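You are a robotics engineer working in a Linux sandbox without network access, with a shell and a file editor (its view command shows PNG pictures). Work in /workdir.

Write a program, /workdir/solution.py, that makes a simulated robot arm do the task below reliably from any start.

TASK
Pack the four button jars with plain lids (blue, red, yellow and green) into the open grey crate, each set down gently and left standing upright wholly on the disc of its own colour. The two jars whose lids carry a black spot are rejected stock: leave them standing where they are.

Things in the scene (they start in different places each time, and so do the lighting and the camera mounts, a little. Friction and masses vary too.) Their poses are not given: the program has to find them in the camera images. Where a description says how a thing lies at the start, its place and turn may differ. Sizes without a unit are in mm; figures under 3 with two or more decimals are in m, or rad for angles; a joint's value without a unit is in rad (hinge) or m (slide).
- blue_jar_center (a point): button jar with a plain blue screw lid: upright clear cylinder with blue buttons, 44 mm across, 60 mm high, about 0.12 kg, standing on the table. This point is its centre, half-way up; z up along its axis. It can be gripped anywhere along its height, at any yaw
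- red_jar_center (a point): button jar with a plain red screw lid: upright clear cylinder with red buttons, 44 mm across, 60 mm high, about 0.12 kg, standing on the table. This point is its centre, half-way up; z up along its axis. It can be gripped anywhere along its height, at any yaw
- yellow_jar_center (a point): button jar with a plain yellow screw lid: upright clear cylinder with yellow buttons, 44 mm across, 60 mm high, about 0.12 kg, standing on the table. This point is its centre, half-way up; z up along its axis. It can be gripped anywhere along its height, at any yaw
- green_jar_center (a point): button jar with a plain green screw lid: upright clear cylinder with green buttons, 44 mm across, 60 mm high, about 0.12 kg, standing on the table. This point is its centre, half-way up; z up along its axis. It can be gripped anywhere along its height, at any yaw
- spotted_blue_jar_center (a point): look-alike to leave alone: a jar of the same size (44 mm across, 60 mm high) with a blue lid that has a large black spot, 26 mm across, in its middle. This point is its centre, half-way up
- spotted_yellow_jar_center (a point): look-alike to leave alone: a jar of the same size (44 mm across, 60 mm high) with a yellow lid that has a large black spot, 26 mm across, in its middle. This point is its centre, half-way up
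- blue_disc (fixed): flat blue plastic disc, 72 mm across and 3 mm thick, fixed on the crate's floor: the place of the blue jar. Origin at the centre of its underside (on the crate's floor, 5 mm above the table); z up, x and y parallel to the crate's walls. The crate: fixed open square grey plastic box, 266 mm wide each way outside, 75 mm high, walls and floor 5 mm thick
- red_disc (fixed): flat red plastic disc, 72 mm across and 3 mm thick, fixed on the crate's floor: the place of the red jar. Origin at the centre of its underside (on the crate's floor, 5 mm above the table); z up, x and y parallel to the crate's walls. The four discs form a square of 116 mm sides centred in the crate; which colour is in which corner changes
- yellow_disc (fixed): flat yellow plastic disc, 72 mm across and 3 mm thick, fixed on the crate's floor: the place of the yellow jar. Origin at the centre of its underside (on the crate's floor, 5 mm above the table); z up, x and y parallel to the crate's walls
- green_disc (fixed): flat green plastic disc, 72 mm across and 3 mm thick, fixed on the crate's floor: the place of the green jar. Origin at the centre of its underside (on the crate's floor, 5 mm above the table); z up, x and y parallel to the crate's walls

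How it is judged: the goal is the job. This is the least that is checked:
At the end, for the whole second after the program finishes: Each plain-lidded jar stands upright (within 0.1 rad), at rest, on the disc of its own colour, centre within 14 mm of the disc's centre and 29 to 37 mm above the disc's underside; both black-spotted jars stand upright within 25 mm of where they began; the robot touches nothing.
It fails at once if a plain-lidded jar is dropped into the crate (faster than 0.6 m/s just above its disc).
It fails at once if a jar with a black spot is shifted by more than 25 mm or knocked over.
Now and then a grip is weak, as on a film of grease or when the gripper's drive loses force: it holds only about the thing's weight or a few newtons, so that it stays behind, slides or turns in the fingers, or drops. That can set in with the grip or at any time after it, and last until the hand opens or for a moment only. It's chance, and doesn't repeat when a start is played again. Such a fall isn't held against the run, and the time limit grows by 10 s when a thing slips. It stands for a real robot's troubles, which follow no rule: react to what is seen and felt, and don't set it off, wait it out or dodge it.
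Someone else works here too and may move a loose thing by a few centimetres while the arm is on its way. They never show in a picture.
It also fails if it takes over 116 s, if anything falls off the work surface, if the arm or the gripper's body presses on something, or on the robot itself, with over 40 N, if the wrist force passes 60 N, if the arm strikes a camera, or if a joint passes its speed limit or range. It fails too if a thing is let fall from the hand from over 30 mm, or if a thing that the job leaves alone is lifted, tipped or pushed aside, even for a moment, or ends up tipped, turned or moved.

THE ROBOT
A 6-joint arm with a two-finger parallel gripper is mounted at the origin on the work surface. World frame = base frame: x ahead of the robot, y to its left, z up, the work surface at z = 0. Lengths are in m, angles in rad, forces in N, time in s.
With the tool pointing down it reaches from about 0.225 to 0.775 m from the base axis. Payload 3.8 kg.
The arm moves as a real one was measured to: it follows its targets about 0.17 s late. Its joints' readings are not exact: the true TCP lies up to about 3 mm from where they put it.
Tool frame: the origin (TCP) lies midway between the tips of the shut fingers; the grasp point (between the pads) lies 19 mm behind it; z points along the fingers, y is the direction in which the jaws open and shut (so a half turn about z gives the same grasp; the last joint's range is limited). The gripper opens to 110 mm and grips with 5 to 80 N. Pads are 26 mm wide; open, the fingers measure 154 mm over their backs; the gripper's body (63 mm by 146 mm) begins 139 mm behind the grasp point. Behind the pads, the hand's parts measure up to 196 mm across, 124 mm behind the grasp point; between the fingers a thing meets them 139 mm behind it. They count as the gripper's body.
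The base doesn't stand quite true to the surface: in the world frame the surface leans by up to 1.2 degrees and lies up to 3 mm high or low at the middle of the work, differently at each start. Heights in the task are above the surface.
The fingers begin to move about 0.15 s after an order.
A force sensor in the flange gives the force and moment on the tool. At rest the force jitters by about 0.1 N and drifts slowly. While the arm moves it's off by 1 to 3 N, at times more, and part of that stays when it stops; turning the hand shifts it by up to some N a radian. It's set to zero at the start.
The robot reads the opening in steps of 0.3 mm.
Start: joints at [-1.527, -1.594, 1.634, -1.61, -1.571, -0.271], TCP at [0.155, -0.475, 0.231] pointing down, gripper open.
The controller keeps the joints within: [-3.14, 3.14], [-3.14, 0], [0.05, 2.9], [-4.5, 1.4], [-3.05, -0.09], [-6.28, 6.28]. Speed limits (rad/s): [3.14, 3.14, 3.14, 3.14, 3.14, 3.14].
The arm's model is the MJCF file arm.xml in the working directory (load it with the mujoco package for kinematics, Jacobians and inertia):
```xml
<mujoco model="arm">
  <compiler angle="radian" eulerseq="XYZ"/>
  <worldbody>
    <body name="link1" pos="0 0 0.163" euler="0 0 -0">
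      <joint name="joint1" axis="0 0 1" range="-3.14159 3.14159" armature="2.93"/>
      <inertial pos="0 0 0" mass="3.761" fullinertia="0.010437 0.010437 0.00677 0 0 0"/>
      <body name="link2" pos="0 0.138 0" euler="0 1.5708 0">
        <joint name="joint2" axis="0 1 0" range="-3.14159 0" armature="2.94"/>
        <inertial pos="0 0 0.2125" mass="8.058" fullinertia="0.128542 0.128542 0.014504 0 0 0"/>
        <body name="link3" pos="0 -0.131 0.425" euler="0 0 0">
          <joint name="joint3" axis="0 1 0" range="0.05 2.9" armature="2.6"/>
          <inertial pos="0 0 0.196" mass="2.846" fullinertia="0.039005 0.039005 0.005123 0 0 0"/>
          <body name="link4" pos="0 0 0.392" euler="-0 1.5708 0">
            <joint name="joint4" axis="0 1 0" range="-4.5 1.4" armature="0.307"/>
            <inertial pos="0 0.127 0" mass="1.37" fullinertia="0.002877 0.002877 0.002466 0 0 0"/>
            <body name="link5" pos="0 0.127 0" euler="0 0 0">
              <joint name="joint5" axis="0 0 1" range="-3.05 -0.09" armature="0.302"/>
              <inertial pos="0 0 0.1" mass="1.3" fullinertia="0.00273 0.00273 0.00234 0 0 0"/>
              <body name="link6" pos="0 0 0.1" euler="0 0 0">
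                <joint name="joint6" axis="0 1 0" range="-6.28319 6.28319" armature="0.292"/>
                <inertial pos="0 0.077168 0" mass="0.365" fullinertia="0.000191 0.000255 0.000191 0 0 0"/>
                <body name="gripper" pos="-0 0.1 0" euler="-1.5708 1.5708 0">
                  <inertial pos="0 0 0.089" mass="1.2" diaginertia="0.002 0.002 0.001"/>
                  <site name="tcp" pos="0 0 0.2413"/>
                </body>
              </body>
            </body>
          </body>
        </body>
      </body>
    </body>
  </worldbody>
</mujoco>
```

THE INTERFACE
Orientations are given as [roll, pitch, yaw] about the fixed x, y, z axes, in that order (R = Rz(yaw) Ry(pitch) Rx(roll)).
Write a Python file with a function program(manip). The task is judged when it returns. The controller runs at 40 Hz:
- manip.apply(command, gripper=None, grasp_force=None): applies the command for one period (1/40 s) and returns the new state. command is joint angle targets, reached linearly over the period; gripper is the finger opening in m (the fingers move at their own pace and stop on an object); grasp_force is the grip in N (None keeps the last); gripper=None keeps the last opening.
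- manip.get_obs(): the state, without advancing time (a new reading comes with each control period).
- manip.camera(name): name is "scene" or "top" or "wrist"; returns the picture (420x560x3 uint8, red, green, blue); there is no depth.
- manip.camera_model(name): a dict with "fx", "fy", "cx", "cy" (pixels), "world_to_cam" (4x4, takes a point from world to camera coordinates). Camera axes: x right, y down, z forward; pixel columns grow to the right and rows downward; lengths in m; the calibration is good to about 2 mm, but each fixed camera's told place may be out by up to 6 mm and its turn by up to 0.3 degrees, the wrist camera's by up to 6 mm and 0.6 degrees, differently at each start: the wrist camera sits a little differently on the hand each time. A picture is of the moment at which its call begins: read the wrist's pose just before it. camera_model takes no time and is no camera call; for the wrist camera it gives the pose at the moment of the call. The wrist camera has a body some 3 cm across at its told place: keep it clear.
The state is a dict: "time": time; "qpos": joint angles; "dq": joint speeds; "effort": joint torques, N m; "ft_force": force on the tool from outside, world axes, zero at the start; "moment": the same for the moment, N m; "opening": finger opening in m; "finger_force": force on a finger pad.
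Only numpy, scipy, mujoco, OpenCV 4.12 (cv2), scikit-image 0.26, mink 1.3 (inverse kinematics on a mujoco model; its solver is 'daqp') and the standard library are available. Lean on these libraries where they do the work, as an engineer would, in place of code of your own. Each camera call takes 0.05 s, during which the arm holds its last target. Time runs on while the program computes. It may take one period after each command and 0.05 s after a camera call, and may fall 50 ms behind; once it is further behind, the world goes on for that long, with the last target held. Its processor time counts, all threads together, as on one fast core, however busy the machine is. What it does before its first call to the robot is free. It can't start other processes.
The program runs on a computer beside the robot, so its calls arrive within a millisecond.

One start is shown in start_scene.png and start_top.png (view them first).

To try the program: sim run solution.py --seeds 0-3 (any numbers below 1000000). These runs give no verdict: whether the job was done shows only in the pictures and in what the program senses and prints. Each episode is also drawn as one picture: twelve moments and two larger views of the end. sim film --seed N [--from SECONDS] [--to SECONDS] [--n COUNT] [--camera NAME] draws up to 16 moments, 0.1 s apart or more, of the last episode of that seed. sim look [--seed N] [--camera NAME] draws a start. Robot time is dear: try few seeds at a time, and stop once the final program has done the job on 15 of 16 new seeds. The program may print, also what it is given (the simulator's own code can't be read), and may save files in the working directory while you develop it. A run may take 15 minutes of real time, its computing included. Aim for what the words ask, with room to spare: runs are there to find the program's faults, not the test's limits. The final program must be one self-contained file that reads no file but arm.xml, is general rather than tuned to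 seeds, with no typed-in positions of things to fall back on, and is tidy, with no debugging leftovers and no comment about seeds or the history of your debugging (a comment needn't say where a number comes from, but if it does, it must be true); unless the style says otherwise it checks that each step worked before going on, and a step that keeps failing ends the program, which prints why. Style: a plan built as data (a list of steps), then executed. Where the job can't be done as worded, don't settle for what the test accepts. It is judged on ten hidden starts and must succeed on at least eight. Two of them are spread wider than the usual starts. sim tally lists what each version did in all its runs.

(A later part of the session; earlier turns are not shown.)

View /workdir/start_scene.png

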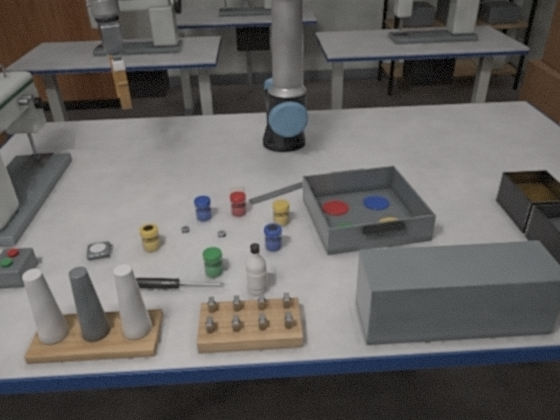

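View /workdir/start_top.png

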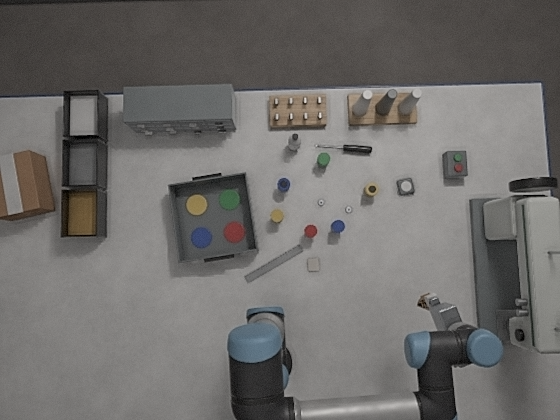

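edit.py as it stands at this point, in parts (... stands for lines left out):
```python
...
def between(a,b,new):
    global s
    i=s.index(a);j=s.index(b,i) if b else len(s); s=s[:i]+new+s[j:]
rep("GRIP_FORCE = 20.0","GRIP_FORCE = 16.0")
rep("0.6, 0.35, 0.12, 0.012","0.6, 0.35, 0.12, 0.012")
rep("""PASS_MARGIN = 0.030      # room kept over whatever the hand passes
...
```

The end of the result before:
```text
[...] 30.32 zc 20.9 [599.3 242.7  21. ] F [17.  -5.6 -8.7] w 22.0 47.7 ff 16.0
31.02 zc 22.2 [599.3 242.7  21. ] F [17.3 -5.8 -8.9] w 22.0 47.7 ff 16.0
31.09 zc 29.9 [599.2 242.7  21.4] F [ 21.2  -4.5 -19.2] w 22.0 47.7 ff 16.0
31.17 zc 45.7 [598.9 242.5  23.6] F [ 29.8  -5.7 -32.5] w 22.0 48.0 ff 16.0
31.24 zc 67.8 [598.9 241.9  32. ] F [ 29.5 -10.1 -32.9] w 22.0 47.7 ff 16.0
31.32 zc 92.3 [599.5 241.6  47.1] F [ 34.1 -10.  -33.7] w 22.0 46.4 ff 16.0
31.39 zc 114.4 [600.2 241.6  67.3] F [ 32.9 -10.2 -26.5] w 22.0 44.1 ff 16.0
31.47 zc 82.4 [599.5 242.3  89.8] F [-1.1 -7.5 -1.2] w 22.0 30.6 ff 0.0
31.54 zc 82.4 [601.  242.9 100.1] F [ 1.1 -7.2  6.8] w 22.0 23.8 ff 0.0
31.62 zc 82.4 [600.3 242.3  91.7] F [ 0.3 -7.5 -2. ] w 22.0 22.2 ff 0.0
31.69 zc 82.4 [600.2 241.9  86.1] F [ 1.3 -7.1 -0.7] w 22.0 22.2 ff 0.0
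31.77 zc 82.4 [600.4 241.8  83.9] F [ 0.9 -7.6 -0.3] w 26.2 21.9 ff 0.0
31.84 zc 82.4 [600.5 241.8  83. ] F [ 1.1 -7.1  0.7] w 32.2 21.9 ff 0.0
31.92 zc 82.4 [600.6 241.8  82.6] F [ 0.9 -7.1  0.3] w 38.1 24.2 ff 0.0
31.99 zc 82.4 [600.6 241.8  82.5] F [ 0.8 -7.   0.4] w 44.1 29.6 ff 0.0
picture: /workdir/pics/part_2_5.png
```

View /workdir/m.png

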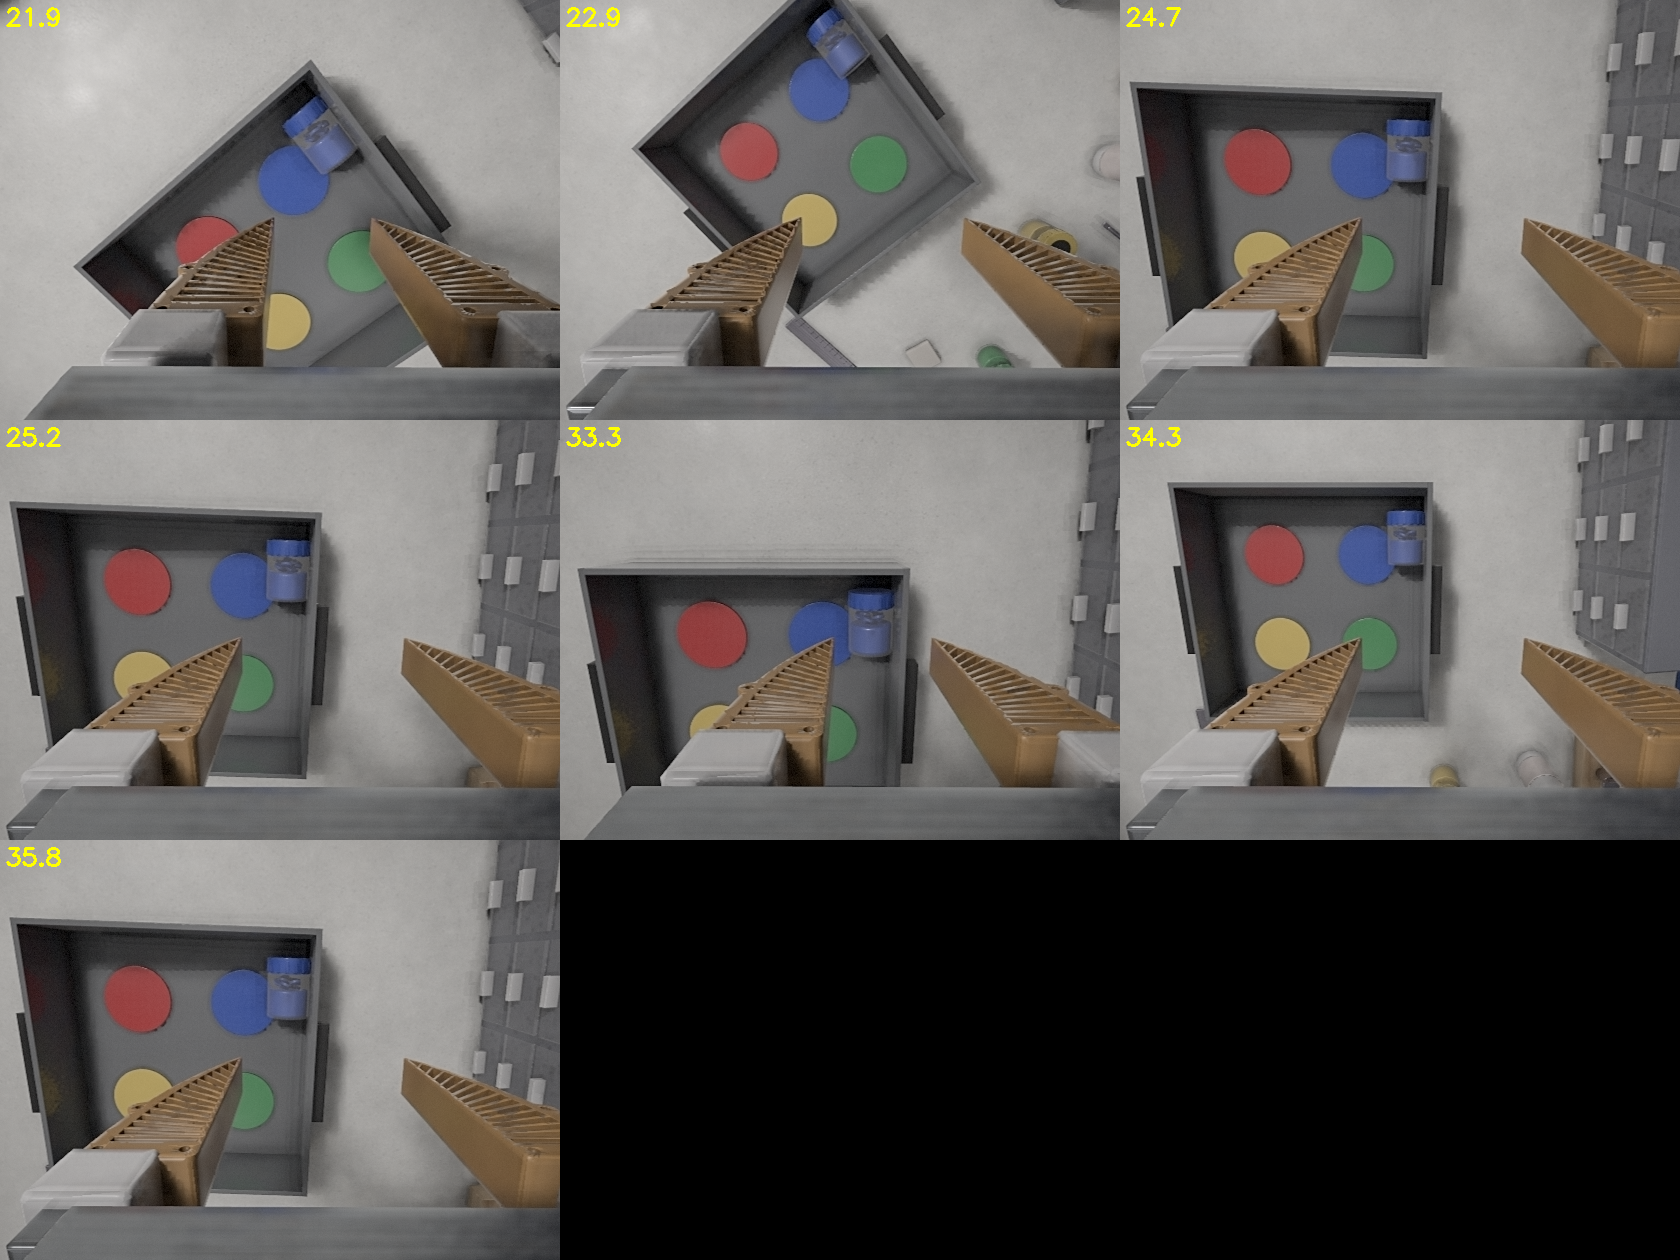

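```bash
cd /workdir; cat > edit9.py <<'E'
exec(open('edit.py').read().split("rep(\"GRIP_FORCE")[0])
rep("that enclose the hand.","that enclose the hand and the space between its jaws.")
rep('''        spans.append(((-width, gap, back), (width, gap + thickness, front)))
        spans.append(((-width, -gap - thickness, back), (width, -gap, front)))
''','''        spans.append(((-width, -gap - thickness, back), (width, gap + thickness, front)))
''')
rep('''        arm.set_fingers(width - 0.022)
''','''        unloaded = np.array(arm.state["ft_force"])
        arm.set_fingers(width - 0.022)
        if np.linalg.norm(arm.state["ft_force"] - unloaded) > 1.5 * BUMP_FORCE:
            raise StepFailed("the fingers have caught on something")
''')
rep("0.6, radius, 0.002)","0.6, radius, 0.002, least=0.78)")
rep("(*crate, 270, 0)]","(*crate - [0.04, 0.06], 270, 0), (*crate, 270, 0)]")
open('solution.py','w').write(s)
E
python edit9.py; sed -n 1,600p solution.py
```

```bash
cd /workdir; sleep 1; sed -n '600,$p' solution.py; awk 'length>120{print FILENAME": "FNR}' solution.py
```

```text
"""Pack the four plain-lidded button jars onto their discs in the crate.

The top camera gives the rough layout. A survey with the wrist camera then
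calibrates that camera's mount, fits the table plane and maps the clutter.
The job itself is a list of steps. Each step checks its own result; when one
fails, the hand is made safe, the jar is found again and the list is rebuilt.

A tool pose is (x, y, z, yaw, tilt): the fingers point down, turned by yaw
about the vertical and leaned by tilt about the jaw axis.
"""
from collections import Counter, namedtuple
from contextlib import suppress
from dataclasses import dataclass
from itertools import product

import cv2
import mink
import mujoco
import numpy as np
from scipy import ndimage
from scipy.interpolate import CubicSpline
from scipy.optimize import least_squares
from scipy.spatial.transform import Rotation
from skimage.feature import peak_local_max

# Things (m).
JAR_RADIUS, JAR_HEIGHT = 0.022, 0.060
DISC_RADIUS, DISC_TOP = 0.036, 0.008
CRATE_HALF, CRATE_WALL, CRATE_HEIGHT = 0.133, 0.005, 0.075
HUES = {"blue": (226, 20), "red": (0, 15), "yellow": (50, 12), "green": (130, 32)}  # centre, reach (deg)
COLOURS = tuple(HUES)
REJECTS = ("spotted blue", "spotted yellow")
UP = np.array([0.0, 0.0, 1.0])

# Robot.
PERIOD = 1 / 40
REACH = (0.225, 0.775)
WRIST_TO_TCP = 0.341
WRIST_NEAREST = 0.28     # to the base axis; any nearer and the arm folds up on itself
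FULL_OPENING = 0.110
GRIP_FORCE = 16.0
JOINT_SPEED = 2.0
FREE_SPEED, CARRY_SPEED, NEAR_SPEED, TOUCH_SPEED = 0.6, 0.35, 0.12, 0.012
TOUCH_FORCE, BUMP_FORCE = 3.0, 8.0
YAWS = np.radians(np.arange(0, 360, 5))

# Job.
SURVEY_HEIGHT, LOOK_HEIGHT = 0.32, 0.16
PASS_MARGIN = 0.032      # room kept over whatever the hand passes
LEAST_ROOM = 0.002       # clearance that a grasp needs
AMPLE_ROOM = 0.018       # more clearance than this is no better
PLACE_TOLERANCE = 0.009
SLIDE_LIMIT = 0.008      # a jar that has slid further in the fingers is gripped anew
MAX_FAILURES = 5


class StepFailed(Exception):
    """A step did not have the result it should."""


# ---------------------------------------------------------------- the arm

def make_pose(position, yaw, tilt=0.0):
    return np.array([*position, yaw, tilt])


def tool_rotation(yaw, tilt=0.0):
    return Rotation.from_euler("ZXY", [yaw, np.pi, tilt]).as_matrix()


def raised(pose, dz):
    return pose + [0, 0, dz, 0, 0]


def at_height(pose, z):
    return raised(pose, z - pose[2])


def wrist_centre(pose):
    return pose[:3] - WRIST_TO_TCP * tool_rotation(*pose[3:])[:, 2]


def hand_boxes(opening):
    """Boxes (centres, half sizes) in the tool frame that enclose the hand and the space between its jaws."""
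    gap = opening / 2
    spans = [((-0.032, -0.075, -0.245), (0.032, 0.075, -0.158)),   # body
             ((-0.105, -0.002, -0.245), (-0.030, 0.050, -0.195)),  # camera
             ((-0.060, -0.060, -0.420), (0.060, 0.060, -0.245))]   # wrist
    for width, thickness, back, front in ((0.013, 0.022, -0.045, 0.0),
                                          (0.016, 0.040, -0.085, -0.045),
                                          (0.020, 0.043, -0.158, -0.085)):
        spans.append(((-width, -gap - thickness, back), (width, gap + thickness, front)))
    low, high = np.array(spans).transpose(1, 0, 2)
    return (low + high) / 2, (high - low) / 2


def clearance(pose, opening, points):
    """Least distance from the hand to the points; negative if one is inside it."""
    local = (points - pose[:3]) @ tool_rotation(*pose[3:])
    centres, halves = hand_boxes(opening)
    outside = np.abs(local[:, None] - centres) - halves
    distance = np.linalg.norm(np.maximum(outside, 0), axis=2) + np.minimum(outside.max(axis=2), 0)
    return distance.min(initial=np.inf)


class Arm:
    """Straight-line tool motion and the gripper."""

    def __init__(self, manip):
        self.manip = manip
        model = mujoco.MjModel.from_xml_path("arm.xml")
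        self.joint_range = model.jnt_range + [0.1, -0.1]
        self.config = mink.Configuration(model)
        self.task = mink.FrameTask("tcp", "site", 1.0, 1.0, lm_damping=1e-3)
        self.state = manip.get_obs()
        self.target = np.array(self.state["qpos"])
        tool = self.tool_frame()
        self.pose = make_pose(tool[:3, 3], np.arctan2(tool[1, 0], tool[0, 0]) % (2 * np.pi))
        self.home = self.pose.copy()
        self.width = FULL_OPENING  # the opening ordered
        self.gripped = None        # the opening at which the fingers shut on a jar

    def tool_frame(self):
        self.config.update(np.array(self.state["qpos"]))
        return self.config.get_transform_frame_to_world("tcp", "site").as_matrix()

    def joint_path(self, goal, knots=12):
        """Joint angles along the line to goal, or None if it leaves the arm's range."""
        path = [self.target]
        self.config.update(self.target)
        for pose in np.linspace(self.pose, goal, knots + 1)[1:]:
            rotation = mink.SO3.from_matrix(tool_rotation(*pose[3:]))
            self.task.set_target(mink.SE3.from_rotation_and_translation(rotation, pose[:3]))
            for _ in range(8):
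                velocity = mink.solve_ik(self.config, [self.task], 1.0, "daqp", 1e-9, limits=[])
                self.config.integrate_inplace(velocity, 1.0)
                if np.linalg.norm(self.task.compute_error(self.config)) < 2e-5:
                    break
            else:
                return None
            q = self.config.q.copy()
            if np.any(q < self.joint_range[:, 0]) or np.any(q > self.joint_range[:, 1]):
                return None
            path.append(q)
        return np.array(path)

    def tick(self):
        self.state = self.manip.apply(self.target, self.width, GRIP_FORCE)

    def wait(self, seconds):
        for _ in range(round(seconds / PERIOD)):
            self.tick()

    def settle(self):
        for _ in range(30):
            if np.abs(self.state["qpos"] - self.target).max() < 0.0015:
                return
            self.tick()

    def move(self, goal, speed=FREE_SPEED, stop=None, steady=False):
        """Go to goal, smoothly or at a steady speed. Returns False if stop() cut the move short."""
        path = self.joint_path(goal)
        if path is None:
            raise StepFailed(f"pose {np.round(goal, 3)} is out of reach")
        start, length = self.pose, np.linalg.norm(goal[:3] - self.pose[:3])
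        turn = np.abs(np.diff(path, axis=0)).max() * (len(path) - 1)
        if turn < 1e-4:
            return True
        spline = CubicSpline(np.linspace(0, 1, len(path)), path)
        duration = length / speed if steady else max(
            1.875 * length / speed, 1.875 * turn / JOINT_SPEED, np.sqrt(3 * length), np.sqrt(0.7 * turn))
        s = np.linspace(0, 1, int(duration / PERIOD) + 3)[1:]
        if not steady:
            s = s ** 3 * (10 - 15 * s + 6 * s ** 2)
        for fraction in s:
            self.target, self.pose = spline(fraction), start + fraction * (goal - start)
            self.tick()
            if stop and stop():
                return False
        self.settle()
        return True

    def halt(self):
        """Take back the part of an up or down move that the lagging arm has not yet made."""
        self.pose = at_height(self.pose, self.tool_frame()[2, 3])
        self.target = np.array(self.state["qpos"])
        self.wait(0.25)

    def lower(self, goal, speed, force, steady=False):
        """Descend to goal. Returns False if something pushed back with that force or the jar fell."""
        readings = []
        for _ in range(3):
            self.tick()
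            readings.append(self.state["ft_force"][2])
        rest = np.mean(readings)

        def stop():
            readings.append(self.state["ft_force"][2])
            return min(readings[-2:]) - rest > force or readings[-1] - rest > 2 * force or self.lost_jar()

        if self.move(goal, speed, stop, steady) and not stop():
            return True
        self.halt()
        return False

    def set_fingers(self, width, speed=0.08):
        """Move the fingers slowly, so as not to flick a jar, and wait until they stop."""
        start = self.state["opening"]
        for self.width in np.linspace(start, width, int(abs(width - start) / speed / PERIOD) + 2):
            self.tick()
        self.wait(0.35)

    def lost_jar(self):
        return self.gripped is not None and self.state["opening"] < self.gripped - 0.006

    def grip_is_weak(self):
        return self.state["finger_force"] < 0.7 * GRIP_FORCE


# ---------------------------------------------------------------- pictures

Circle = namedtuple("Circle", "name pixel score evenness")


class View:
    """A white-balanced picture with the camera model of its moment."""

    def __init__(self, arm, camera, mount=np.zeros(6)):
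        arm.state = arm.manip.get_obs()
        model = arm.manip.camera_model(camera)
        image = arm.manip.camera(camera).astype(np.float32) / 255
        self.tool, self.opening = arm.tool_frame(), arm.state["opening"]
        self.intrinsics = np.array([[model["fx"], 0, model["cx"]], [0, model["fy"], model["cy"]], [0, 0, 1]])
        self.told_pose = np.array(model["world_to_cam"])
        self.set_mount(mount)
        sample = image[::8, ::8].reshape(-1, 3)
        grey = sample[np.ptp(sample, axis=1) < 0.2 * sample.max(axis=1)]
        cast = np.median(grey / grey.mean(axis=1, keepdims=True), axis=0)
        self.image = np.minimum(image / cast, 1).astype(np.float32)

    def set_mount(self, mount):
        """Correct the told camera pose by a shift and a rotation vector."""
        correction = np.eye(4)
        correction[:3, :3] = Rotation.from_rotvec(mount[3:]).as_matrix()
        correction[:3, 3] = mount[:3]
        self.projection = self.intrinsics @ (correction @ self.told_pose)[:3]
        self.eye = -np.linalg.solve(self.projection[:, :3], self.projection[:, 3])

    def project(self, points):
        image_points = points @ self.projection[:, :3].T + self.projection[:, 3]
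        return image_points[..., :2] / image_points[..., 2:]

    def ray(self, pixel):
        return np.linalg.solve(self.projection[:, :3], [*pixel, 1.0])

    def point_at(self, pixel, z):
        ray = self.ray(pixel)
        return self.eye + ray * (z - self.eye[2]) / ray[2]

    def flatten(self, layer, corner, cell, shape):
        """Resample a layer of the picture onto a level grid whose first cell is at corner."""
        grid = np.array([[cell, 0, corner[0]], [0, cell, corner[1]], [0, 0, corner[2]], [0, 0, 1]])
        return cv2.warpPerspective(layer, self.projection @ grid, shape,
                                   flags=cv2.INTER_LINEAR | cv2.WARP_INVERSE_MAP)

    def unobstructed(self, bodies=()):
        """Mask of the wrist picture's pixels that neither the hand nor these convex point sets cover."""
        gap = self.opening / 2
        profile = ((gap, 0.002), (gap + 0.01, 0.002), (gap + 0.047, -0.09), (gap + 0.052, -0.14), (gap, -0.14))
        hand = [[(x, side * y, z) for x in (-0.015, 0.015) for y, z in profile] for side in (-1, 1)]
        hand.append(list(product((-0.027, 0.027), (-0.075, 0.075), (-0.158, -0.18))))
        mask = np.ones(self.image.shape[:2], np.float32)
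        for points in (*(part @ self.tool[:3, :3].T + self.tool[:3, 3] for part in hand), *bodies):
            cv2.fillConvexPoly(mask, cv2.convexHull(self.project(points).astype(np.int32)), 0)
        return cv2.erode(mask, np.ones((11, 11)))


def colour_strength(image, colour):
    """Saturation of the pixels that have the colour's hue, zero elsewhere."""
    hue, saturation, value = cv2.split(cv2.cvtColor(image, cv2.COLOR_RGB2HSV))
    centre, reach = HUES[colour]
    return saturation * ((np.abs((hue - centre + 180) % 360 - 180) < reach) & (value > 0.08))


def find_circles(view, centre, half, radius, cell=0.001, least=0.72):
    """Coloured level circles of that radius, at centre's height and within half of it; best first.

    The score is the share of the rim along which an edge runs, whatever its contrast. A spot
    shows as a middle without the rim's colour, which holds even when glare makes it pale.
    """
    size = int(2 * (half + radius) / cell) + 10
    corner = centre - np.array([1, 1, 0]) * size * cell / 2
    flat = view.flatten(view.image, corner, cell, (size, size))
    lab = cv2.GaussianBlur(cv2.cvtColor(flat, cv2.COLOR_RGB2Lab), (0, 0), 0.9)
    gx, gy = cv2.Sobel(lab, -1, 1, 0, scale=1 / 8), cv2.Sobel(lab, -1, 0, 1, scale=1 / 8)
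    xx, yy, xy = (np.einsum("ijk,ijk->ij", a, b) for a, b in ((gx, gx), (gy, gy), (gx, gy)))
    energy = xx + yy + 0.25
    k = int(radius / cell) + 4
    dy, dx = np.mgrid[-k:k + 1, -k:k + 1]
    distance, angle = np.hypot(dx, dy) * cell, np.arctan2(dy, dx)
    ring = np.exp(-0.5 * ((distance - radius) / cell) ** 2)
    ring /= ring.sum()
    score = (cv2.filter2D((xx - yy) / energy, -1, ring * np.cos(2 * angle))
             + cv2.filter2D(2 * xy / energy, -1, ring * np.sin(2 * angle)))
    rim, middle = (distance > 0.68 * radius) & (distance < 0.86 * radius), distance < 0.35 * radius

    circles = []
    for row, col in peak_local_max(score, int(radius / cell), least, exclude_border=k):
        window = np.s_[row - k:row + k + 1, col - k:col + k + 1]
        strengths = {c: colour_strength(flat[window], c) for c in COLOURS}
        colour = max(COLOURS, key=lambda c: strengths[c][rim].mean())
        if np.mean(strengths[colour][rim] > 0.08) < 0.75:
            continue
        spotted = np.median(strengths[colour][middle]) < 0.5 * np.median(strengths[colour][rim])
        peak = np.maximum(score[row - 2:row + 3, col - 2:col + 3] - 0.8 * score[row, col], 0)
        shift = [np.average(d[k - 2:k + 3, k - 2:k + 3], weights=peak) for d in (dx, dy)]
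        point = corner + cell * np.array([col + shift[0], row + shift[1], 0])
        pale, strong = np.percentile(strengths[colour][rim if spotted else distance < 0.8 * radius], [8, 75])
        name = "spotted " + colour if spotted else colour
        circles.append(Circle(name, view.project(point), score[row, col], pale / max(strong, 0.01)))
    return circles


def find_lying(view, colour, centre, half, known):
    """The best match to a jar on its side, with its axis at centre's height and within half of it.

    From above it shows a strong lid, a pale gap and then the buttons. The known bodies
    are masked out. Returns (pixel, heading of the lid) or None.
    """
    strength = colour_strength(view.image, colour) * view.unobstructed(known)
    headings = np.radians(np.arange(0, 360, 10))
    for cell, least in ((0.003, 0.55), (0.001, 0.7)):
        k = int(0.04 / cell)
        size = 2 * (int(half / cell) + k) + 1
        corner = centre - np.array([1, 1, 0]) * (size // 2) * cell
        flat = view.flatten(strength, corner, cell, (size, size))
        dy, dx = np.mgrid[-k:k + 1, -k:k + 1] * cell
        best = (least, None, None)
        for heading in headings:
            along = dx * np.cos(heading) + dy * np.sin(heading)
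            across = np.abs(dy * np.cos(heading) - dx * np.sin(heading))
            inside = (np.abs(along) < JAR_HEIGHT / 2 - 0.001) & (across < JAR_RADIUS - 0.001)
            buttons = inside & (along < -0.002) & (across < 0.019)
            heap = (along > -0.003) & (along < 0.012) & (across < 0.013)
            pattern = np.select([along > 0.016, buttons, heap, along < -0.002], [1.0, 0.7, 0.4, 0.4], 0.1)
            pattern = cv2.GaussianBlur(pattern, (0, 0), 0.001 / cell)
            pattern = (pattern - pattern[inside].mean()) / pattern[inside].std() * inside / inside.sum()
            mean, square = (cv2.filter2D(layer, -1, inside / inside.sum()) for layer in (flat, flat ** 2))
            match = cv2.filter2D(flat, -1, pattern) / np.sqrt(np.maximum(square - mean ** 2, 0.05 ** 2))
            match *= cv2.filter2D(flat, -1, buttons / buttons.sum()) > 0.85 * mean
            _, score, _, (col, row) = cv2.minMaxLoc(match[k:-k, k:-k])
            if score > best[0]:
                best = (score, corner + cell * np.array([col + k, row + k, 0]), heading)
        _, centre, heading = best
        if centre is None:
            return None
        half, headings = 0.008, heading + np.radians(np.arange(-12, 13, 2))
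    return view.project(centre), heading


def places_in_reach(view, radius, height):
    """Rough places of the lids or discs that a top picture shows within the arm's reach."""
    circles = find_circles(view, np.array([np.mean(REACH), 0, height]), 0.6, radius, 0.002, least=0.78)
    places = [view.point_at(circle.pixel, height)[:2] for circle in circles]
    return [xy for xy in places if REACH[0] < np.linalg.norm(xy) < REACH[1] + 0.03]


def find_landmarks(view, centre):
    """The best sighting of each lid and disc: {name: (pixel, height above the table)}."""
    found = {}
    for suffix, radius, height in (("", JAR_RADIUS, JAR_HEIGHT), (" disc", DISC_RADIUS, DISC_TOP)):
        for circle in find_circles(view, np.array([*centre, height]), 0.34, radius, 0.0015):
            found.setdefault(circle.name + suffix, (circle.pixel, height))
    return found


def calibrate(views, sightings, middle):
    """Bundle adjustment of the wrist mount, the table plane and the landmarks' places.

    Returns the mount correction, the plane (z = plane . (x, y, 1)) and {name: xy}.
    """
    first = {}
    for view, seen in zip(views, sightings):
        first.update({name: view.point_at(*sighting)[:2] for name, sighting in seen.items()})
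    spread = np.array([0.003] * 3 + [0.006, 0.006, 0.012] + [0.012, 0.012, 0.002])

    def unpack(x):
        plane = np.array([x[6], x[7], x[8] - x[6:8] @ middle])
        return x[:6], plane, dict(zip(first, x[9:].reshape(-1, 2)))

    def residuals(x):
        mount, plane, places = unpack(x)
        errors = [x[:9] / spread]
        for view, seen in zip(views, sightings):
            view.set_mount(mount)
            for name, (pixel, height) in seen.items():
                point = np.array([*places[name], plane @ [*places[name], 1] + height])
                errors.append((view.project(point) - pixel) / 0.5)
        return np.concatenate(errors)

    x = np.concatenate([np.zeros(9), *first.values()])
    for loss in ("soft_l1", "cauchy"):
        x = least_squares(residuals, x, loss=loss, f_scale=2.0, x_scale=0.003, max_nfev=15).x
    if np.median(np.abs(residuals(x))) > 2:
        raise StepFailed("the wrist pictures do not agree with one another")
    return unpack(x)


def map_heights(views, known, low, high, table):
    """Plane-sweep stereo: points (x, y, z), other than the known bodies', where the pictures' edges coincide."""
    cell, window = 0.0025, (5, 5)
    shape = tuple(((high - low) / cell).astype(int))
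    layers = []
    for view in views:
        grey = np.log(cv2.cvtColor(view.image, cv2.COLOR_RGB2GRAY) + 0.08)
        detail = cv2.GaussianBlur(grey, (0, 0), 1) - cv2.GaussianBlur(grey, (0, 0), 3)
        mask = view.unobstructed(known)
        layers.append((detail * mask, mask))
    levels = table((low + high) / 2) + np.arange(-0.01, 0.18, 0.005)
    agreement = []
    for z in levels:
        total = squares = count = 0
        for view, pair in zip(views, layers):
            detail, mask = (view.flatten(layer, (*low, z), cell, shape) for layer in pair)
            detail /= np.sqrt(cv2.blur(detail ** 2, window) + 0.02 ** 2)
            total, squares, count = total + detail, squares + detail ** 2, count + mask
        pairs = np.maximum(count * (count - 1), 6)
        agreement.append(cv2.blur((total ** 2 - squares) / pairs, window))
    agreement = np.array(agreement)
    best = agreement.max(axis=0)
    points = np.dstack([low + cell * np.dstack(np.indices(best.shape)[::-1]), levels[agreement.argmax(axis=0)]])
    height = points[..., 2] - table(points)
    flat = np.where(levels[:, None, None] < table(points) + 0.004, agreement, 0).max(axis=0)
    best[best < flat + 0.15] = 0  # matches about as well at table level: a shadow
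    real = np.zeros(best.shape, bool)
    for band in ((height > 0.008) & (height <= 0.04), height > 0.04):
        patches, count = ndimage.label(band & (best > 0.4))
        cores = np.bincount(patches[best > 0.6], minlength=count + 1)
        real |= (patches > 0) & (cores[patches] >= 10)  # a patch counts if it has a core that matches well
    return points[real]


# ---------------------------------------------------------------- what is where

@dataclass
class Jar:
    centre: np.ndarray
    axis: np.ndarray  # unit vector towards the lid

    @property
    def upright(self):
        return self.axis[2] > 0.9

    @property
    def heading(self):
        return np.arctan2(self.axis[1], self.axis[0])

    @property
    def lid(self):
        return self.centre + self.axis * JAR_HEIGHT / 2

    def moved(self, pose):
        """Where this jar, given in the tool frame, is with the tool at pose."""
        rotation = tool_rotation(*pose[3:])
        return Jar(pose[:3] + rotation @ self.centre, rotation @ self.axis)

    def surface(self):
        """Rings of points round the jar."""
        side = np.cross(self.axis, [1, 0, 0] if self.upright else UP)
        side /= np.linalg.norm(side)
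        angles = np.linspace(0, 2 * np.pi, 24, endpoint=False)[:, None]
        ring = JAR_RADIUS * (np.cos(angles) * side + np.sin(angles) * np.cross(self.axis, side))
        return np.concatenate([self.centre + ring + d * self.axis for d in np.linspace(-0.5, 0.5, 7) * JAR_HEIGHT])


class World:
    """The table, the crate, the jars and the clutter."""

    def __init__(self, plane, discs):
        self.plane, self.discs = plane, discs
        self.jars = {}
        self.clutter = np.empty((0, 3))
        self.mapped = []  # corners of the areas whose clutter is known
        corners = np.array(list(discs.values()))
        self.crate = corners.mean(axis=0)
        spokes = (corners - self.crate) @ [1, 1j]
        self.crate_yaw = np.angle(-np.sum(spokes ** 4)) / 4
        self.crate_axes = tool_rotation(self.crate_yaw)[:2, :2]
        side = np.outer([CRATE_HALF - CRATE_WALL, CRATE_HALF], 1 + 1j * np.linspace(-1, 1, 50)).ravel()
        outline = np.concatenate([side * 1j ** k for k in range(4)])
        xy = np.column_stack([outline.real, outline.imag]) @ self.crate_axes.T + self.crate
        self.walls = self.columns(np.column_stack([xy, self.table(xy) + CRATE_HEIGHT]))

    def table(self, xy):
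        return xy[..., :2] @ self.plane[:2] + self.plane[2]

    def in_crate(self, xy, margin=0.0):
        return np.abs((xy[..., :2] - self.crate) @ self.crate_axes).max(axis=-1) < CRATE_HALF + margin

    def floor(self, xy):
        """Height of what a jar at xy rests on."""
        if not self.in_crate(xy):
            return self.table(xy)
        on_disc = min(np.linalg.norm(xy[:2] - disc) for disc in self.discs.values()) < DISC_RADIUS
        return self.table(xy) + (DISC_TOP if on_disc else CRATE_WALL)

    def standing_at(self, xy):
        return Jar(np.array([*xy[:2], self.floor(xy) + JAR_HEIGHT / 2]), UP)

    def lying_at(self, xy, heading):
        return Jar(np.array([*xy[:2], self.floor(xy) + JAR_RADIUS]), tool_rotation(heading)[:, 0])

    def columns(self, tops):
        """The points, and points below them down to the table."""
        points = np.concatenate([tops - d * UP for d in np.arange(0, 0.2, 0.012)])
        return points[points[:, 2] > self.table(points) + 0.006]

    def map_clutter(self, views, places, jar_places):
        """Add what the pictures show round these places, other than the crate and the jars."""
        low, high = np.min(places, axis=0), np.max(places, axis=0)
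        self.mapped.append((low - 0.05, high + 0.05))
        known = [self.walls, *(jar.surface() for jar in self.jars.values())]
        points = map_heights(views, known, low - 0.16, high + 0.16, self.table)
        to_jar = np.linalg.norm(points[:, None, :2] - np.array(jar_places), axis=2).min(axis=1)
        points = points[(to_jar > JAR_RADIUS + 0.012) & ~self.in_crate(points, 0.01)]
        handles = self.in_crate(points, 0.025)
        points[handles, 2] = np.minimum(points[handles, 2], self.table(points[handles]) + CRATE_HEIGHT)
        # A tall thing, such as a bottle, may be wider than the top by which it was seen.
        tall = points[points[:, 2] > self.table(points) + CRATE_HEIGHT + 0.01]
        widened = [tall + [0.012 * np.cos(a), 0.012 * np.sin(a), 0] for a in np.arange(8) * np.pi / 4]
        self.add_clutter(np.concatenate([points, *widened]))

    def add_clutter(self, tops):
        grid = np.array([0.004, 0.004, 0.006])
        self.clutter = np.unique(np.round(np.concatenate([self.clutter, self.columns(tops)]) / grid), axis=0) * grid

    def is_mapped(self, xy):
        return self.in_crate(xy) or any(np.all((low < xy[:2]) & (xy[:2] < high)) for low, high in self.mapped)

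    def obstacles(self, without=None):
        jars = [jar.surface() for name, jar in self.jars.items() if name != without]
        return np.concatenate([self.walls, self.clutter, *jars])

    def obstacles_near(self, xy, reach, without=None):
        points = self.obstacles(without)
        return points[np.linalg.norm(points[:, :2] - xy[:2], axis=1) < reach]

    def passing_height(self, a, b, reach=0.1, without=None):
        """A height that clears everything within reach of the line from a to b."""
        points = self.obstacles(without)
        line, offsets = b[:2] - a[:2], points[:, :2] - a[:2]
        along = np.clip(offsets @ line / max(line @ line, 1e-9), 0, 1)
        passed = np.linalg.norm(offsets - along[:, None] * line, axis=1) < reach
        return points[passed, 2].max(initial=self.table(a) + CRATE_HEIGHT) + PASS_MARGIN

    def observe(self, view, around, half=0.14):
        """Update the standing jars near a place from a wrist picture; returns the names seen."""
        seen = []
        lid_level = np.array([*around[:2], self.floor(around) + JAR_HEIGHT])
        # A lid shows only a faint rim against its own disc; even colour tells it from a fallen jar.
        for circle in find_circles(view, lid_level, half, JAR_RADIUS, least=0.65):
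            rough = view.point_at(circle.pixel, lid_level[2])
            jar = self.standing_at(view.point_at(circle.pixel, self.floor(rough) + JAR_HEIGHT))
            on_reject = any(name != circle.name and np.linalg.norm(self.jars[name].centre - jar.centre) < 0.012
                            for name in REJECTS)
            is_lid = circle.evenness > 0.68 or circle.score > 0.8
            if is_lid and circle.name in self.jars and circle.name not in seen and not on_reject:
                self.jars[circle.name] = jar
                seen.append(circle.name)
        return seen

    def locate(self, view, colour, half=0.14):
        """Update one jar, standing or fallen, from a wrist picture; returns whether it was seen."""
        around = self.jars[colour].centre
        if colour in self.observe(view, around, half):
            return True
        level = self.lying_at(around, 0).centre
        match = find_lying(view, colour, level, half, [self.jars[name].surface() for name in REJECTS])
        if match:
            pixel, heading = match
            rough = view.point_at(pixel, level[2])
            self.jars[colour] = self.lying_at(view.point_at(pixel, self.floor(rough) + JAR_RADIUS), heading)
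        return bool(match)

    def stray_patches(self, view, colour):
        """Jar-sized patches of the colour in a top picture that no disc or reject accounts for."""
        patches = (colour_strength(view.image, colour) > 0.18).astype(np.uint8)
        _, _, stats, pixels = cv2.connectedComponentsWithStats(cv2.dilate(patches, np.ones((3, 3))))
        pixel_area = (view.eye[2] / view.intrinsics[0, 0]) ** 2
        known = np.array([self.discs[colour]] + [self.jars[name].centre[:2] for name in REJECTS])
        places = [view.point_at(pixel, JAR_RADIUS)[:2] for pixel, area in zip(pixels, stats[:, cv2.CC_STAT_AREA])
                  if 0.3 < area * pixel_area / (2 * JAR_RADIUS * JAR_HEIGHT) < 2]
        return [xy for xy in places
                if REACH[0] < np.linalg.norm(xy) < REACH[1] + 0.03
                and np.linalg.norm(known - xy, axis=1).min() > 0.03]

    def misplacement(self, colour):
        return np.linalg.norm(self.jars[colour].centre[:2] - self.discs[colour])

    def packed(self, colour):
```

```text
    def packed(self, colour):
        return self.jars[colour].upright and self.misplacement(colour) < PLACE_TOLERANCE


# ---------------------------------------------------------------- the steps

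Grasp = namedtuple("Grasp", "pose opening room")
Step = namedtuple("Step", "action colour", defaults=[None])


class Packer:
    """The actions that a plan is made of. Each raises StepFailed unless it has worked."""

    def __init__(self, manip):
        self.arm = Arm(manip)
        self.mount = np.zeros(6)
        self.camera_in_tool = (np.linalg.inv(self.arm.tool_frame())
                               @ np.linalg.inv(manip.camera_model("wrist")["world_to_cam"]))[:3, 3]
        self.world = None
        self.pick = None     # the grasp with which the jar in work is taken
        self.place = None    # the grasp with which it is set down
        self.held = None     # the jar in the hand, in the tool frame

    def report(self, text):
        print(f"{self.arm.state['time']:6.1f} s  {text}")

    def wrist_view(self):
        return View(self.arm, "wrist", self.mount)

    def camera_over(self, xy, z, yaw, tilt=0.0):
        """The tool pose, within reach, from which the wrist camera looks along the fingers at xy."""
        rotation = tool_rotation(yaw, tilt)
        eye = rotation @ self.camera_in_tool
        pose = make_pose([*(xy[:2] - eye[:2] - rotation[:2, 2] * (z + eye[2]) / np.cos(tilt)), z], yaw, tilt)
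        wrist = wrist_centre(pose)
        distance = np.linalg.norm(wrist[:2])
        farthest = REACH[1] - 0.01 - 0.55 * max(z - LOOK_HEIGHT, 0)
        pose[:2] += wrist[:2] * (np.clip(distance, WRIST_NEAREST + 0.04, farthest) / distance - 1)
        return pose

    def travel(self, goal):
        """Take the empty hand to goal over everything that is in the way."""
        arm = self.arm
        safe = self.world.passing_height(arm.pose, goal)
        if arm.pose[2] < safe - 0.005:
            arm.move(at_height(arm.pose, safe))
        arm.move(at_height(goal, max(goal[2], safe)))
        arm.move(goal)

    def look_at(self, xy, yaw, height=LOOK_HEIGHT, offset=0.03):
        """A wrist picture of xy, which lies offset from the camera towards the fingers."""
        spot = xy[:2] - offset * tool_rotation(yaw)[:2, 0]
        pose = self.camera_over(spot, self.world.table(xy) + height, yaw)
        self.travel(at_height(pose, max(pose[2], self.world.passing_height(pose, pose))))
        return self.wrist_view()

    # -- finding out

    def survey(self):
        """Find the jars, the discs and the clutter, and calibrate the wrist camera."""
        self.arm.move(self.arm.home)
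        top = View(self.arm, "top")
        jars = places_in_reach(top, JAR_RADIUS, JAR_HEIGHT)
        discs = places_in_reach(top, DISC_RADIUS, DISC_TOP)
        if len(jars) < 3 or len(discs) < 2:
            raise StepFailed(f"the top camera shows only {len(jars)} jars and {len(discs)} discs")
        (x0, y0), (x1, y1), crate = np.min(jars, axis=0), np.max(jars, axis=0), np.mean(discs, axis=0)
        xm, ym = (x0 + x1) / 2, (y0 + y1) / 2
        # Place looked at, yaw and tilt: turning and leaning the hand is what reveals the mount's error.
        stations = [(xm, y0, 90, 0), (xm + 0.06, ym, 90, 0), (xm, y1, 90, 15),
                    (x1 + 0.03, y1, 180, -20), (x1, ym - 0.05, 180, 0), (x0 + 0.04, ym, 180, 15),
                    (xm + 0.05, y1 - 0.02, 270, 0), (*crate - [0.04, 0.06], 270, 0), (*crate, 270, 0)]
        views, sightings = [], []
        for x, y, *angles in stations:
            self.arm.move(self.camera_over(np.array([x, y]), SURVEY_HEIGHT, *np.radians(angles)))
            views.append(View(self.arm, "wrist"))
            sightings.append(find_landmarks(views[-1], (x, y)))
        self.mount, plane, places = calibrate(views, sightings, np.mean(jars + discs, axis=0))
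        missing = [n for n in (*COLOURS, *REJECTS, *(c + " disc" for c in COLOURS)) if n not in places]
        if missing:
            raise StepFailed(f"not seen: {', '.join(missing)}")

        world = World(plane, {colour: places[colour + " disc"] for colour in COLOURS})
        lids = []
        for view, seen in zip(views, sightings):
            for name in seen.keys() & {*COLOURS, *REJECTS}:
                lids.append(view.point_at(seen[name][0], world.table(places[name]) + JAR_HEIGHT)[:2])
                world.jars[name] = world.standing_at(lids[-1])
        world.map_clutter(views, lids + discs, lids)
        self.world = world

    def search_views(self, colour):
        """Wrist pictures that range ever wider round the place where a jar was last known."""
        arm, world = self.arm, self.world
        last = world.jars[colour].centre[:2]
        yield self.look_at(last, arm.pose[3], 0.22, 0.0)
        if world.in_crate(last):  # a jar on its disc stands out better from the side
            yield self.look_at(last, arm.pose[3], 0.14, 0.07)
        for parked in (False, True):
            if parked:
                self.travel(arm.home)
            patches = world.stray_patches(View(arm, "top"), colour)
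            for xy in sorted(patches, key=lambda xy: np.linalg.norm(xy - last))[:2] + [world.crate]:
                world.jars[colour] = world.standing_at(xy)
                yield self.look_at(xy, np.pi, 0.24, 0.0)
        world.jars[colour] = world.standing_at(last)

    def find(self, colour):
        """Find a jar whose whereabouts are in doubt."""
        world = self.world
        if colour in world.observe(self.wrist_view(), world.jars[colour].centre):
            return
        if not any(world.locate(view, colour, 0.28) for view in self.search_views(colour)):
            raise StepFailed("the jar is not to be seen")
        jar = world.jars[colour]
        self.report(f"{colour}: found {'standing' if jar.upright else 'on its side'} at {jar.centre[:2].round(3)}")

    def map_round(self, colour):
        """Map the clutter round a jar that has strayed from the known area."""
        world = self.world
        place = world.jars[colour].centre[:2]
        if not world.is_mapped(place):
            yaw = self.arm.pose[3]
            views = [self.wrist_view()] + [self.look_at(place + tool_rotation(yaw)[:2, :2] @ shift, yaw, 0.24, 0.0)
                                           for shift in ((0.02, 0.08), (-0.05, 0.0), (0.02, -0.08))]
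            world.map_clutter(views, [place], [jar.centre[:2] for jar in world.jars.values()])

    def held_lid(self, colour):
        """Line of sight (eye, ray) in the tool frame to the lid of a jar held straight, or None."""
        if self.held.axis[2] > -0.9:
            return None
        view = self.wrist_view()
        rotation, origin = view.tool[:3, :3], view.tool[:3, 3]
        circles = [circle for drop in np.arange(-0.008, 0.04, 0.008)
                   for circle in find_circles(view, rotation @ self.held.lid + origin - drop * UP,
                                              0.012, JAR_RADIUS, least=0.55)
                   if circle.name == colour]
        if not circles:
            return None
        best = max(circles, key=lambda circle: circle.score)
        return (view.eye - origin) @ rotation, view.ray(best.pixel) @ rotation

    def slide(self, colour):
        """How far the jar has slid out of the fingers since it was gripped; None if that can't be seen."""
        sight = self.held_lid(colour)
        if sight is None:
            return None
        eye, ray = sight
        return (eye + ray * (self.held.lid[0] - eye[0]) / ray[0] - self.held.lid)[2]

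    # -- choosing poses

    def ranked(self, options, colour):
        """Yield those options (pose, opening, penalty) that are free and in reach, the best first."""
        leaning = any(abs(pose[4]) > 0.1 for pose, _, _ in options)
        points = self.world.obstacles_near(options[0][0], 0.34 if leaning else 0.13, colour)
        rated = []
        for pose, opening, penalty in options:
            room = clearance(pose, opening, points)
            turn = abs(pose[3] - self.arm.pose[3]) + 0.5 * abs(pose[3] - np.pi)
            if room > LEAST_ROOM and np.linalg.norm(wrist_centre(pose)[:2]) > WRIST_NEAREST:
                rated.append((min(room, AMPLE_ROOM) - penalty - 0.001 * turn, Grasp(pose, opening, room)))
        for _, grasp in sorted(rated, key=lambda item: -item[0]):
            if all(self.arm.joint_path(raised(grasp.pose, dz), 6) is not None for dz in (0, 0.13)):
                yield grasp

    def standing_grasp(self, jar, colour):
        """Straight down; where room is short, with the fingers less open or less deep."""
        ways = ((0.012, 0.066, 0.0), (0.012, 0.056, 0.006), (-0.003, 0.056, 0.009))
        return next(self.ranked([(make_pose(jar.centre - depth * UP, yaw), opening, penalty)
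                                 for depth, opening, penalty in ways for yaw in YAWS], colour), None)

    def righting_grasp(self, jar, colour):
        """Leaning over a fallen jar's lid, so that a quarter turn of the hand stands it up."""
        options = []
        for lean, along in product(np.radians([45, 37, 53]), (0.0, 0.013)):
            for yaw, tilt in ((jar.heading + np.pi, lean), (jar.heading, -lean)):
                tcp = jar.centre + along * jar.axis + 0.007 * tool_rotation(yaw, tilt)[:, 2]
                options += [(make_pose(tcp, yaw % (2 * np.pi), tilt), opening,
                             penalty + 0.04 * abs(lean - np.pi / 4) + 0.3 * along)
                            for opening, penalty in ((0.068, 0.0), (0.057, 0.007))]
        return next(self.ranked(options, colour), None)

    def shifting_grasp(self, jar, colour):
        """Straight down on a fallen jar, by its sides or its ends, to lay it where it can be righted."""
        options = []
        for turn, width, along in ((0, 2 * JAR_RADIUS, 0.0), (0, 2 * JAR_RADIUS, 0.02), (0, 2 * JAR_RADIUS, -0.02),
                                   (np.pi / 2, JAR_HEIGHT, 0.0)):
            tcp = jar.centre + along * jar.axis - 0.009 * UP
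            options += [(make_pose(tcp, (jar.heading + turn + flip) % (2 * np.pi)), width + slack,
                         penalty + 0.3 * abs(along) + 0.003 * turn)
                        for flip in (0, np.pi) for slack, penalty in ((0.022, 0.0), (0.012, 0.007))]
        return next(self.ranked(options, colour), None)

    def choose_pick(self, colour):
        jar = self.world.jars[colour]
        if jar.upright:
            return self.standing_grasp(jar, colour)
        return self.righting_grasp(jar, colour) or self.shifting_grasp(jar, colour)

    def choose_place(self, colour):
        """Stand the held jar on its disc or, if it is held crosswise, lay it there ready to be righted."""
        disc, held = self.world.discs[colour], self.held
        stands = held.axis[2] < -0.3
        tilt = np.arctan2(held.axis[0], -held.axis[2]) if stands else 0.0
        goal = (self.world.standing_at(disc) if stands else self.world.lying_at(disc, 0)).centre
        options = [(make_pose(goal - tool_rotation(yaw, tilt) @ held.centre, yaw, tilt), self.arm.gripped + 0.018, 0.0)
                   for yaw in YAWS[::3]]
        for grasp in self.ranked(options, colour):
            if stands or self.righting_grasp(held.moved(grasp.pose), colour):
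                return grasp
        return None

    # -- handling a jar

    def approach(self, colour):
        """Look at the jar afresh, choose a grasp and bring the fingertips to just above the jar."""
        arm, world = self.arm, self.world
        planned = self.choose_pick(colour)
        view = self.look_at(world.jars[colour].centre, (planned.pose if planned else arm.pose)[3])
        if not world.locate(view, colour):
            raise StepFailed("the jar is not where it was")
        if not world.jars[colour].upright:
            before = world.jars[colour].centre
            arm.wait(0.3)
            seen = world.locate(self.wrist_view(), colour, 0.05)
            if not seen or np.linalg.norm(world.jars[colour].centre - before) > 0.002:
                raise StepFailed("the jar is still rolling")
        self.pick = self.choose_pick(colour)
        if self.pick is None:
            raise StepFailed("no room for the fingers")
        arm.width = self.pick.opening
        self.travel(at_height(self.pick.pose, world.jars[colour].surface()[:, 2].max() + 0.02))

    def enclose(self, colour):
        """Check that nothing has moved, then lower the fingers round the jar."""
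        arm, world = self.arm, self.world
        before, (pose, opening, room) = world.jars[colour], self.pick
        if before.upright:
            if colour not in world.observe(self.wrist_view(), before.centre, 0.1):
                raise StepFailed("the jar is not under the hand")
            shift = world.jars[colour].centre - before.centre
            if np.linalg.norm(shift) > 0.006:
                raise StepFailed("the jar has been moved")
            pose = pose + [*shift, 0, 0]
            if clearance(pose, opening, world.obstacles_near(pose, 0.13, colour)) < min(room / 2, 0.005):
                raise StepFailed("something is in the fingers' way")
        self.report(f"{colour}: gripping with {room * 1000:.0f} mm of room")
        if not arm.lower(pose, NEAR_SPEED if before.upright else NEAR_SPEED / 3, BUMP_FORCE):
            tips = [(x, side * (opening / 2 + 0.011), 0) for x, side in product((-0.01, 0, 0.01), (-1, 1))]
            world.add_clutter(arm.pose[:3] + tips @ tool_rotation(*pose[3:]).T)
            raise StepFailed("the fingers met something")
        self.pick = Grasp(pose, opening, room)

    def grip(self, colour):
        """Shut the fingers, feel the jar and note where it sits in them."""
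        arm, jar = self.arm, self.world.jars[colour]
        rotation = tool_rotation(*arm.pose[3:])
        held = Jar((jar.centre - arm.pose[:3]) @ rotation * [1, 0, 1], jar.axis @ rotation)
        width = JAR_HEIGHT if abs(held.axis[1]) > 0.5 else 2 * JAR_RADIUS
        unloaded = np.array(arm.state["ft_force"])
        arm.set_fingers(width - 0.022)
        if np.linalg.norm(arm.state["ft_force"] - unloaded) > 1.5 * BUMP_FORCE:
            raise StepFailed("the fingers have caught on something")
        if abs(arm.state["opening"] - width) > 0.006:
            raise StepFailed(f"the fingers shut to {arm.state['opening'] * 1000:.0f} mm")
        if arm.grip_is_weak():
            raise StepFailed("the grip is weak")
        self.held, arm.gripped = held, arm.state["opening"]
        sight = self.held_lid(colour)
        if sight:
            eye, ray = sight
            held.centre[0] = (eye + ray * (held.lid[2] - eye[2]) / ray[2])[0]

    def check_hold(self, colour):
        """Fail if the jar has left the fingers; it is then looked for below the hand."""
        if self.arm.lost_jar():
            self.world.jars[colour] = self.world.standing_at(self.arm.tool_frame()[:3, 3])
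            self.held = self.arm.gripped = None
            self.arm.width = self.pick.opening
            raise StepFailed("the jar slipped out of the fingers")

    def carrying_height(self, colour, to):
        hang = self.held.centre[2] + np.hypot(JAR_RADIUS, JAR_HEIGHT / 2)
        return self.world.passing_height(self.arm.pose, to, 0.07, colour) + hang

    def bring_over(self, colour, pose):
        """Carry the jar to above pose, stopping as soon as it is gone."""
        arm = self.arm
        if np.allclose(arm.pose, at_height(pose, arm.pose[2]), atol=0.002):
            return
        z = self.carrying_height(colour, pose)
        for goal in (arm.pose, pose) if arm.pose[2] < z - 0.005 else (pose,):
            arm.move(at_height(goal, z), CARRY_SPEED, arm.lost_jar)
            self.check_hold(colour)

    def lift(self, colour):
        """Raise the jar above everything on the way to its disc, and see that it came along."""
        arm = self.arm
        self.place = self.choose_place(colour)
        if self.place is None:
            raise StepFailed("no room at the disc")
        firm = arm.move(at_height(arm.pose, self.carrying_height(colour, self.place.pose)), CARRY_SPEED,
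                        lambda: arm.lost_jar() or arm.grip_is_weak())
        if not firm:
            arm.halt()
        self.check_hold(colour)
        if not firm:
            raise StepFailed("the grip has gone weak")
        slide = self.slide(colour)
        if slide is not None and slide > SLIDE_LIMIT:
            raise StepFailed(f"the jar slid {slide * 1000:.0f} mm in the fingers")

    def carry(self, colour):
        self.bring_over(colour, self.place.pose)

    def put(self, colour, grasp):
        """Lower the jar until it is felt to rest where grasp has it, then let go."""
        arm, rest = self.arm, grasp.pose
        slide = 0.0
        for gap, speed in ((0.05, CARRY_SPEED), (0.007, NEAR_SPEED)):
            seen = self.slide(colour)
            slide = max(slide, 0.018 if seen is None else seen)
            near = raised(rest, max(gap, slide + 0.007))
            clear = near[2] > arm.pose[2] or arm.lower(near, speed, BUMP_FORCE)
            self.check_hold(colour)
            if not clear:
                arm.move(raised(arm.pose, 0.004), NEAR_SPEED)
                break
        felt = not arm.lower(raised(rest, -0.009), TOUCH_SPEED, TOUCH_FORCE, steady=True)
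        self.check_hold(colour)
        height = arm.pose[2] - rest[2]
        if height > 0.012 + max(slide, self.slide(colour) or 0.0):
            raise StepFailed(f"the jar met something {height * 1000:.0f} mm too high")
        self.report(f"{colour}: {'touched down' if felt else 'no touch felt'} at {height * 1000:+.1f} mm")
        self.world.jars[colour] = self.held.moved(rest)
        self.let_go(grasp.opening)

    def set_down(self, colour):
        self.put(colour, self.place)

    def let_go(self, opening):
        """Open the fingers a little, rise clear of everything, and open them fully."""
        arm = self.arm
        self.held = arm.gripped = None
        if arm.state["opening"] < opening - 0.002:
            arm.set_fingers(opening)
        clear = max(self.world.table(arm.pose) + 0.13, self.world.passing_height(arm.pose, arm.pose))
        arm.move(at_height(arm.pose, max(clear, arm.pose[2])), CARRY_SPEED)
        arm.width = FULL_OPENING

    def confirm(self, colour):
        """See that the jar stands in the middle of its disc."""
        world = self.world
        self.find(colour)
        if not world.packed(colour):
            raise StepFailed("the jar does not yet stand in the middle of its disc")
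        self.report(f"{colour}: standing {world.misplacement(colour) * 1000:.1f} mm from the disc's centre")

    def inspect(self):
        """See that all four jars still stand on their discs."""
        world = self.world
        seen = world.observe(self.look_at(world.crate, self.arm.pose[3], 0.26, 0.0), world.crate)
        for colour in COLOURS:
            if colour not in seen:
                self.find(colour)
        astray = [colour for colour in COLOURS if not world.packed(colour)]
        if astray:
            raise StepFailed(f"not on the disc: {', '.join(astray)}")

    def make_safe(self, colour):
        """Put a jar that is still held back where it was taken, and get the hand clear."""
        if self.held:
            self.bring_over(colour, self.pick.pose)
            self.put(colour, self.pick)
        elif self.pick:
            self.let_go(self.pick.opening)


# ---------------------------------------------------------------- the plan

JAR_ACTIONS = ("map_round", "approach", "enclose", "grip", "lift", "carry", "set_down", "confirm")


def packing_plan(packer):
    """Steps for the jars still to pack: any astray in the crate first, then the least hemmed in."""
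    world = packer.world

    def ease(colour):
        grasp, place = packer.choose_pick(colour), world.jars[colour].centre
        disc_free = all(np.linalg.norm(jar.centre[:2] - world.discs[colour]) > 2 * DISC_RADIUS
                        for name, jar in world.jars.items() if name != colour)
        return grasp is not None and disc_free, world.in_crate(place), grasp.room if grasp else 0

    todo = sorted((colour for colour in COLOURS if not world.packed(colour)), key=ease, reverse=True)
    return [Step(action, colour) for colour in todo for action in JAR_ACTIONS] + [Step("inspect")]


def recovery_plan(failed):
    """Steps that bring the work back to a known state; the packing is then planned anew."""
    if failed.action == "survey":
        return [failed]
    if failed.action in ("confirm", "inspect"):
        return []
    return [Step("make_safe", failed.colour), Step("find", failed.colour)]


def program(manip):
    cv2.setNumThreads(1)
    packer = Packer(manip)
    failures = Counter()
    plan = [Step("survey")]
    while True:
        plan = plan or packing_plan(packer)
        step = plan.pop(0)
        action, *arguments = filter(None, step)
        try:
            getattr(packer, action)(*arguments)
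        except StepFailed as reason:
            label = " ".join([action, *arguments])
            failures[step] += 1
            packer.report(f"{label} failed: {reason}")
            if failures[step] >= MAX_FAILURES:
                packer.report(f"giving up: {label} has failed {MAX_FAILURES} times")
                with suppress(StepFailed):
                    packer.make_safe(step.colour)
                return
            plan = recovery_plan(step)
        else:
            if action == "inspect":
                packer.report("done: all four jars stand on their discs")
                return
```

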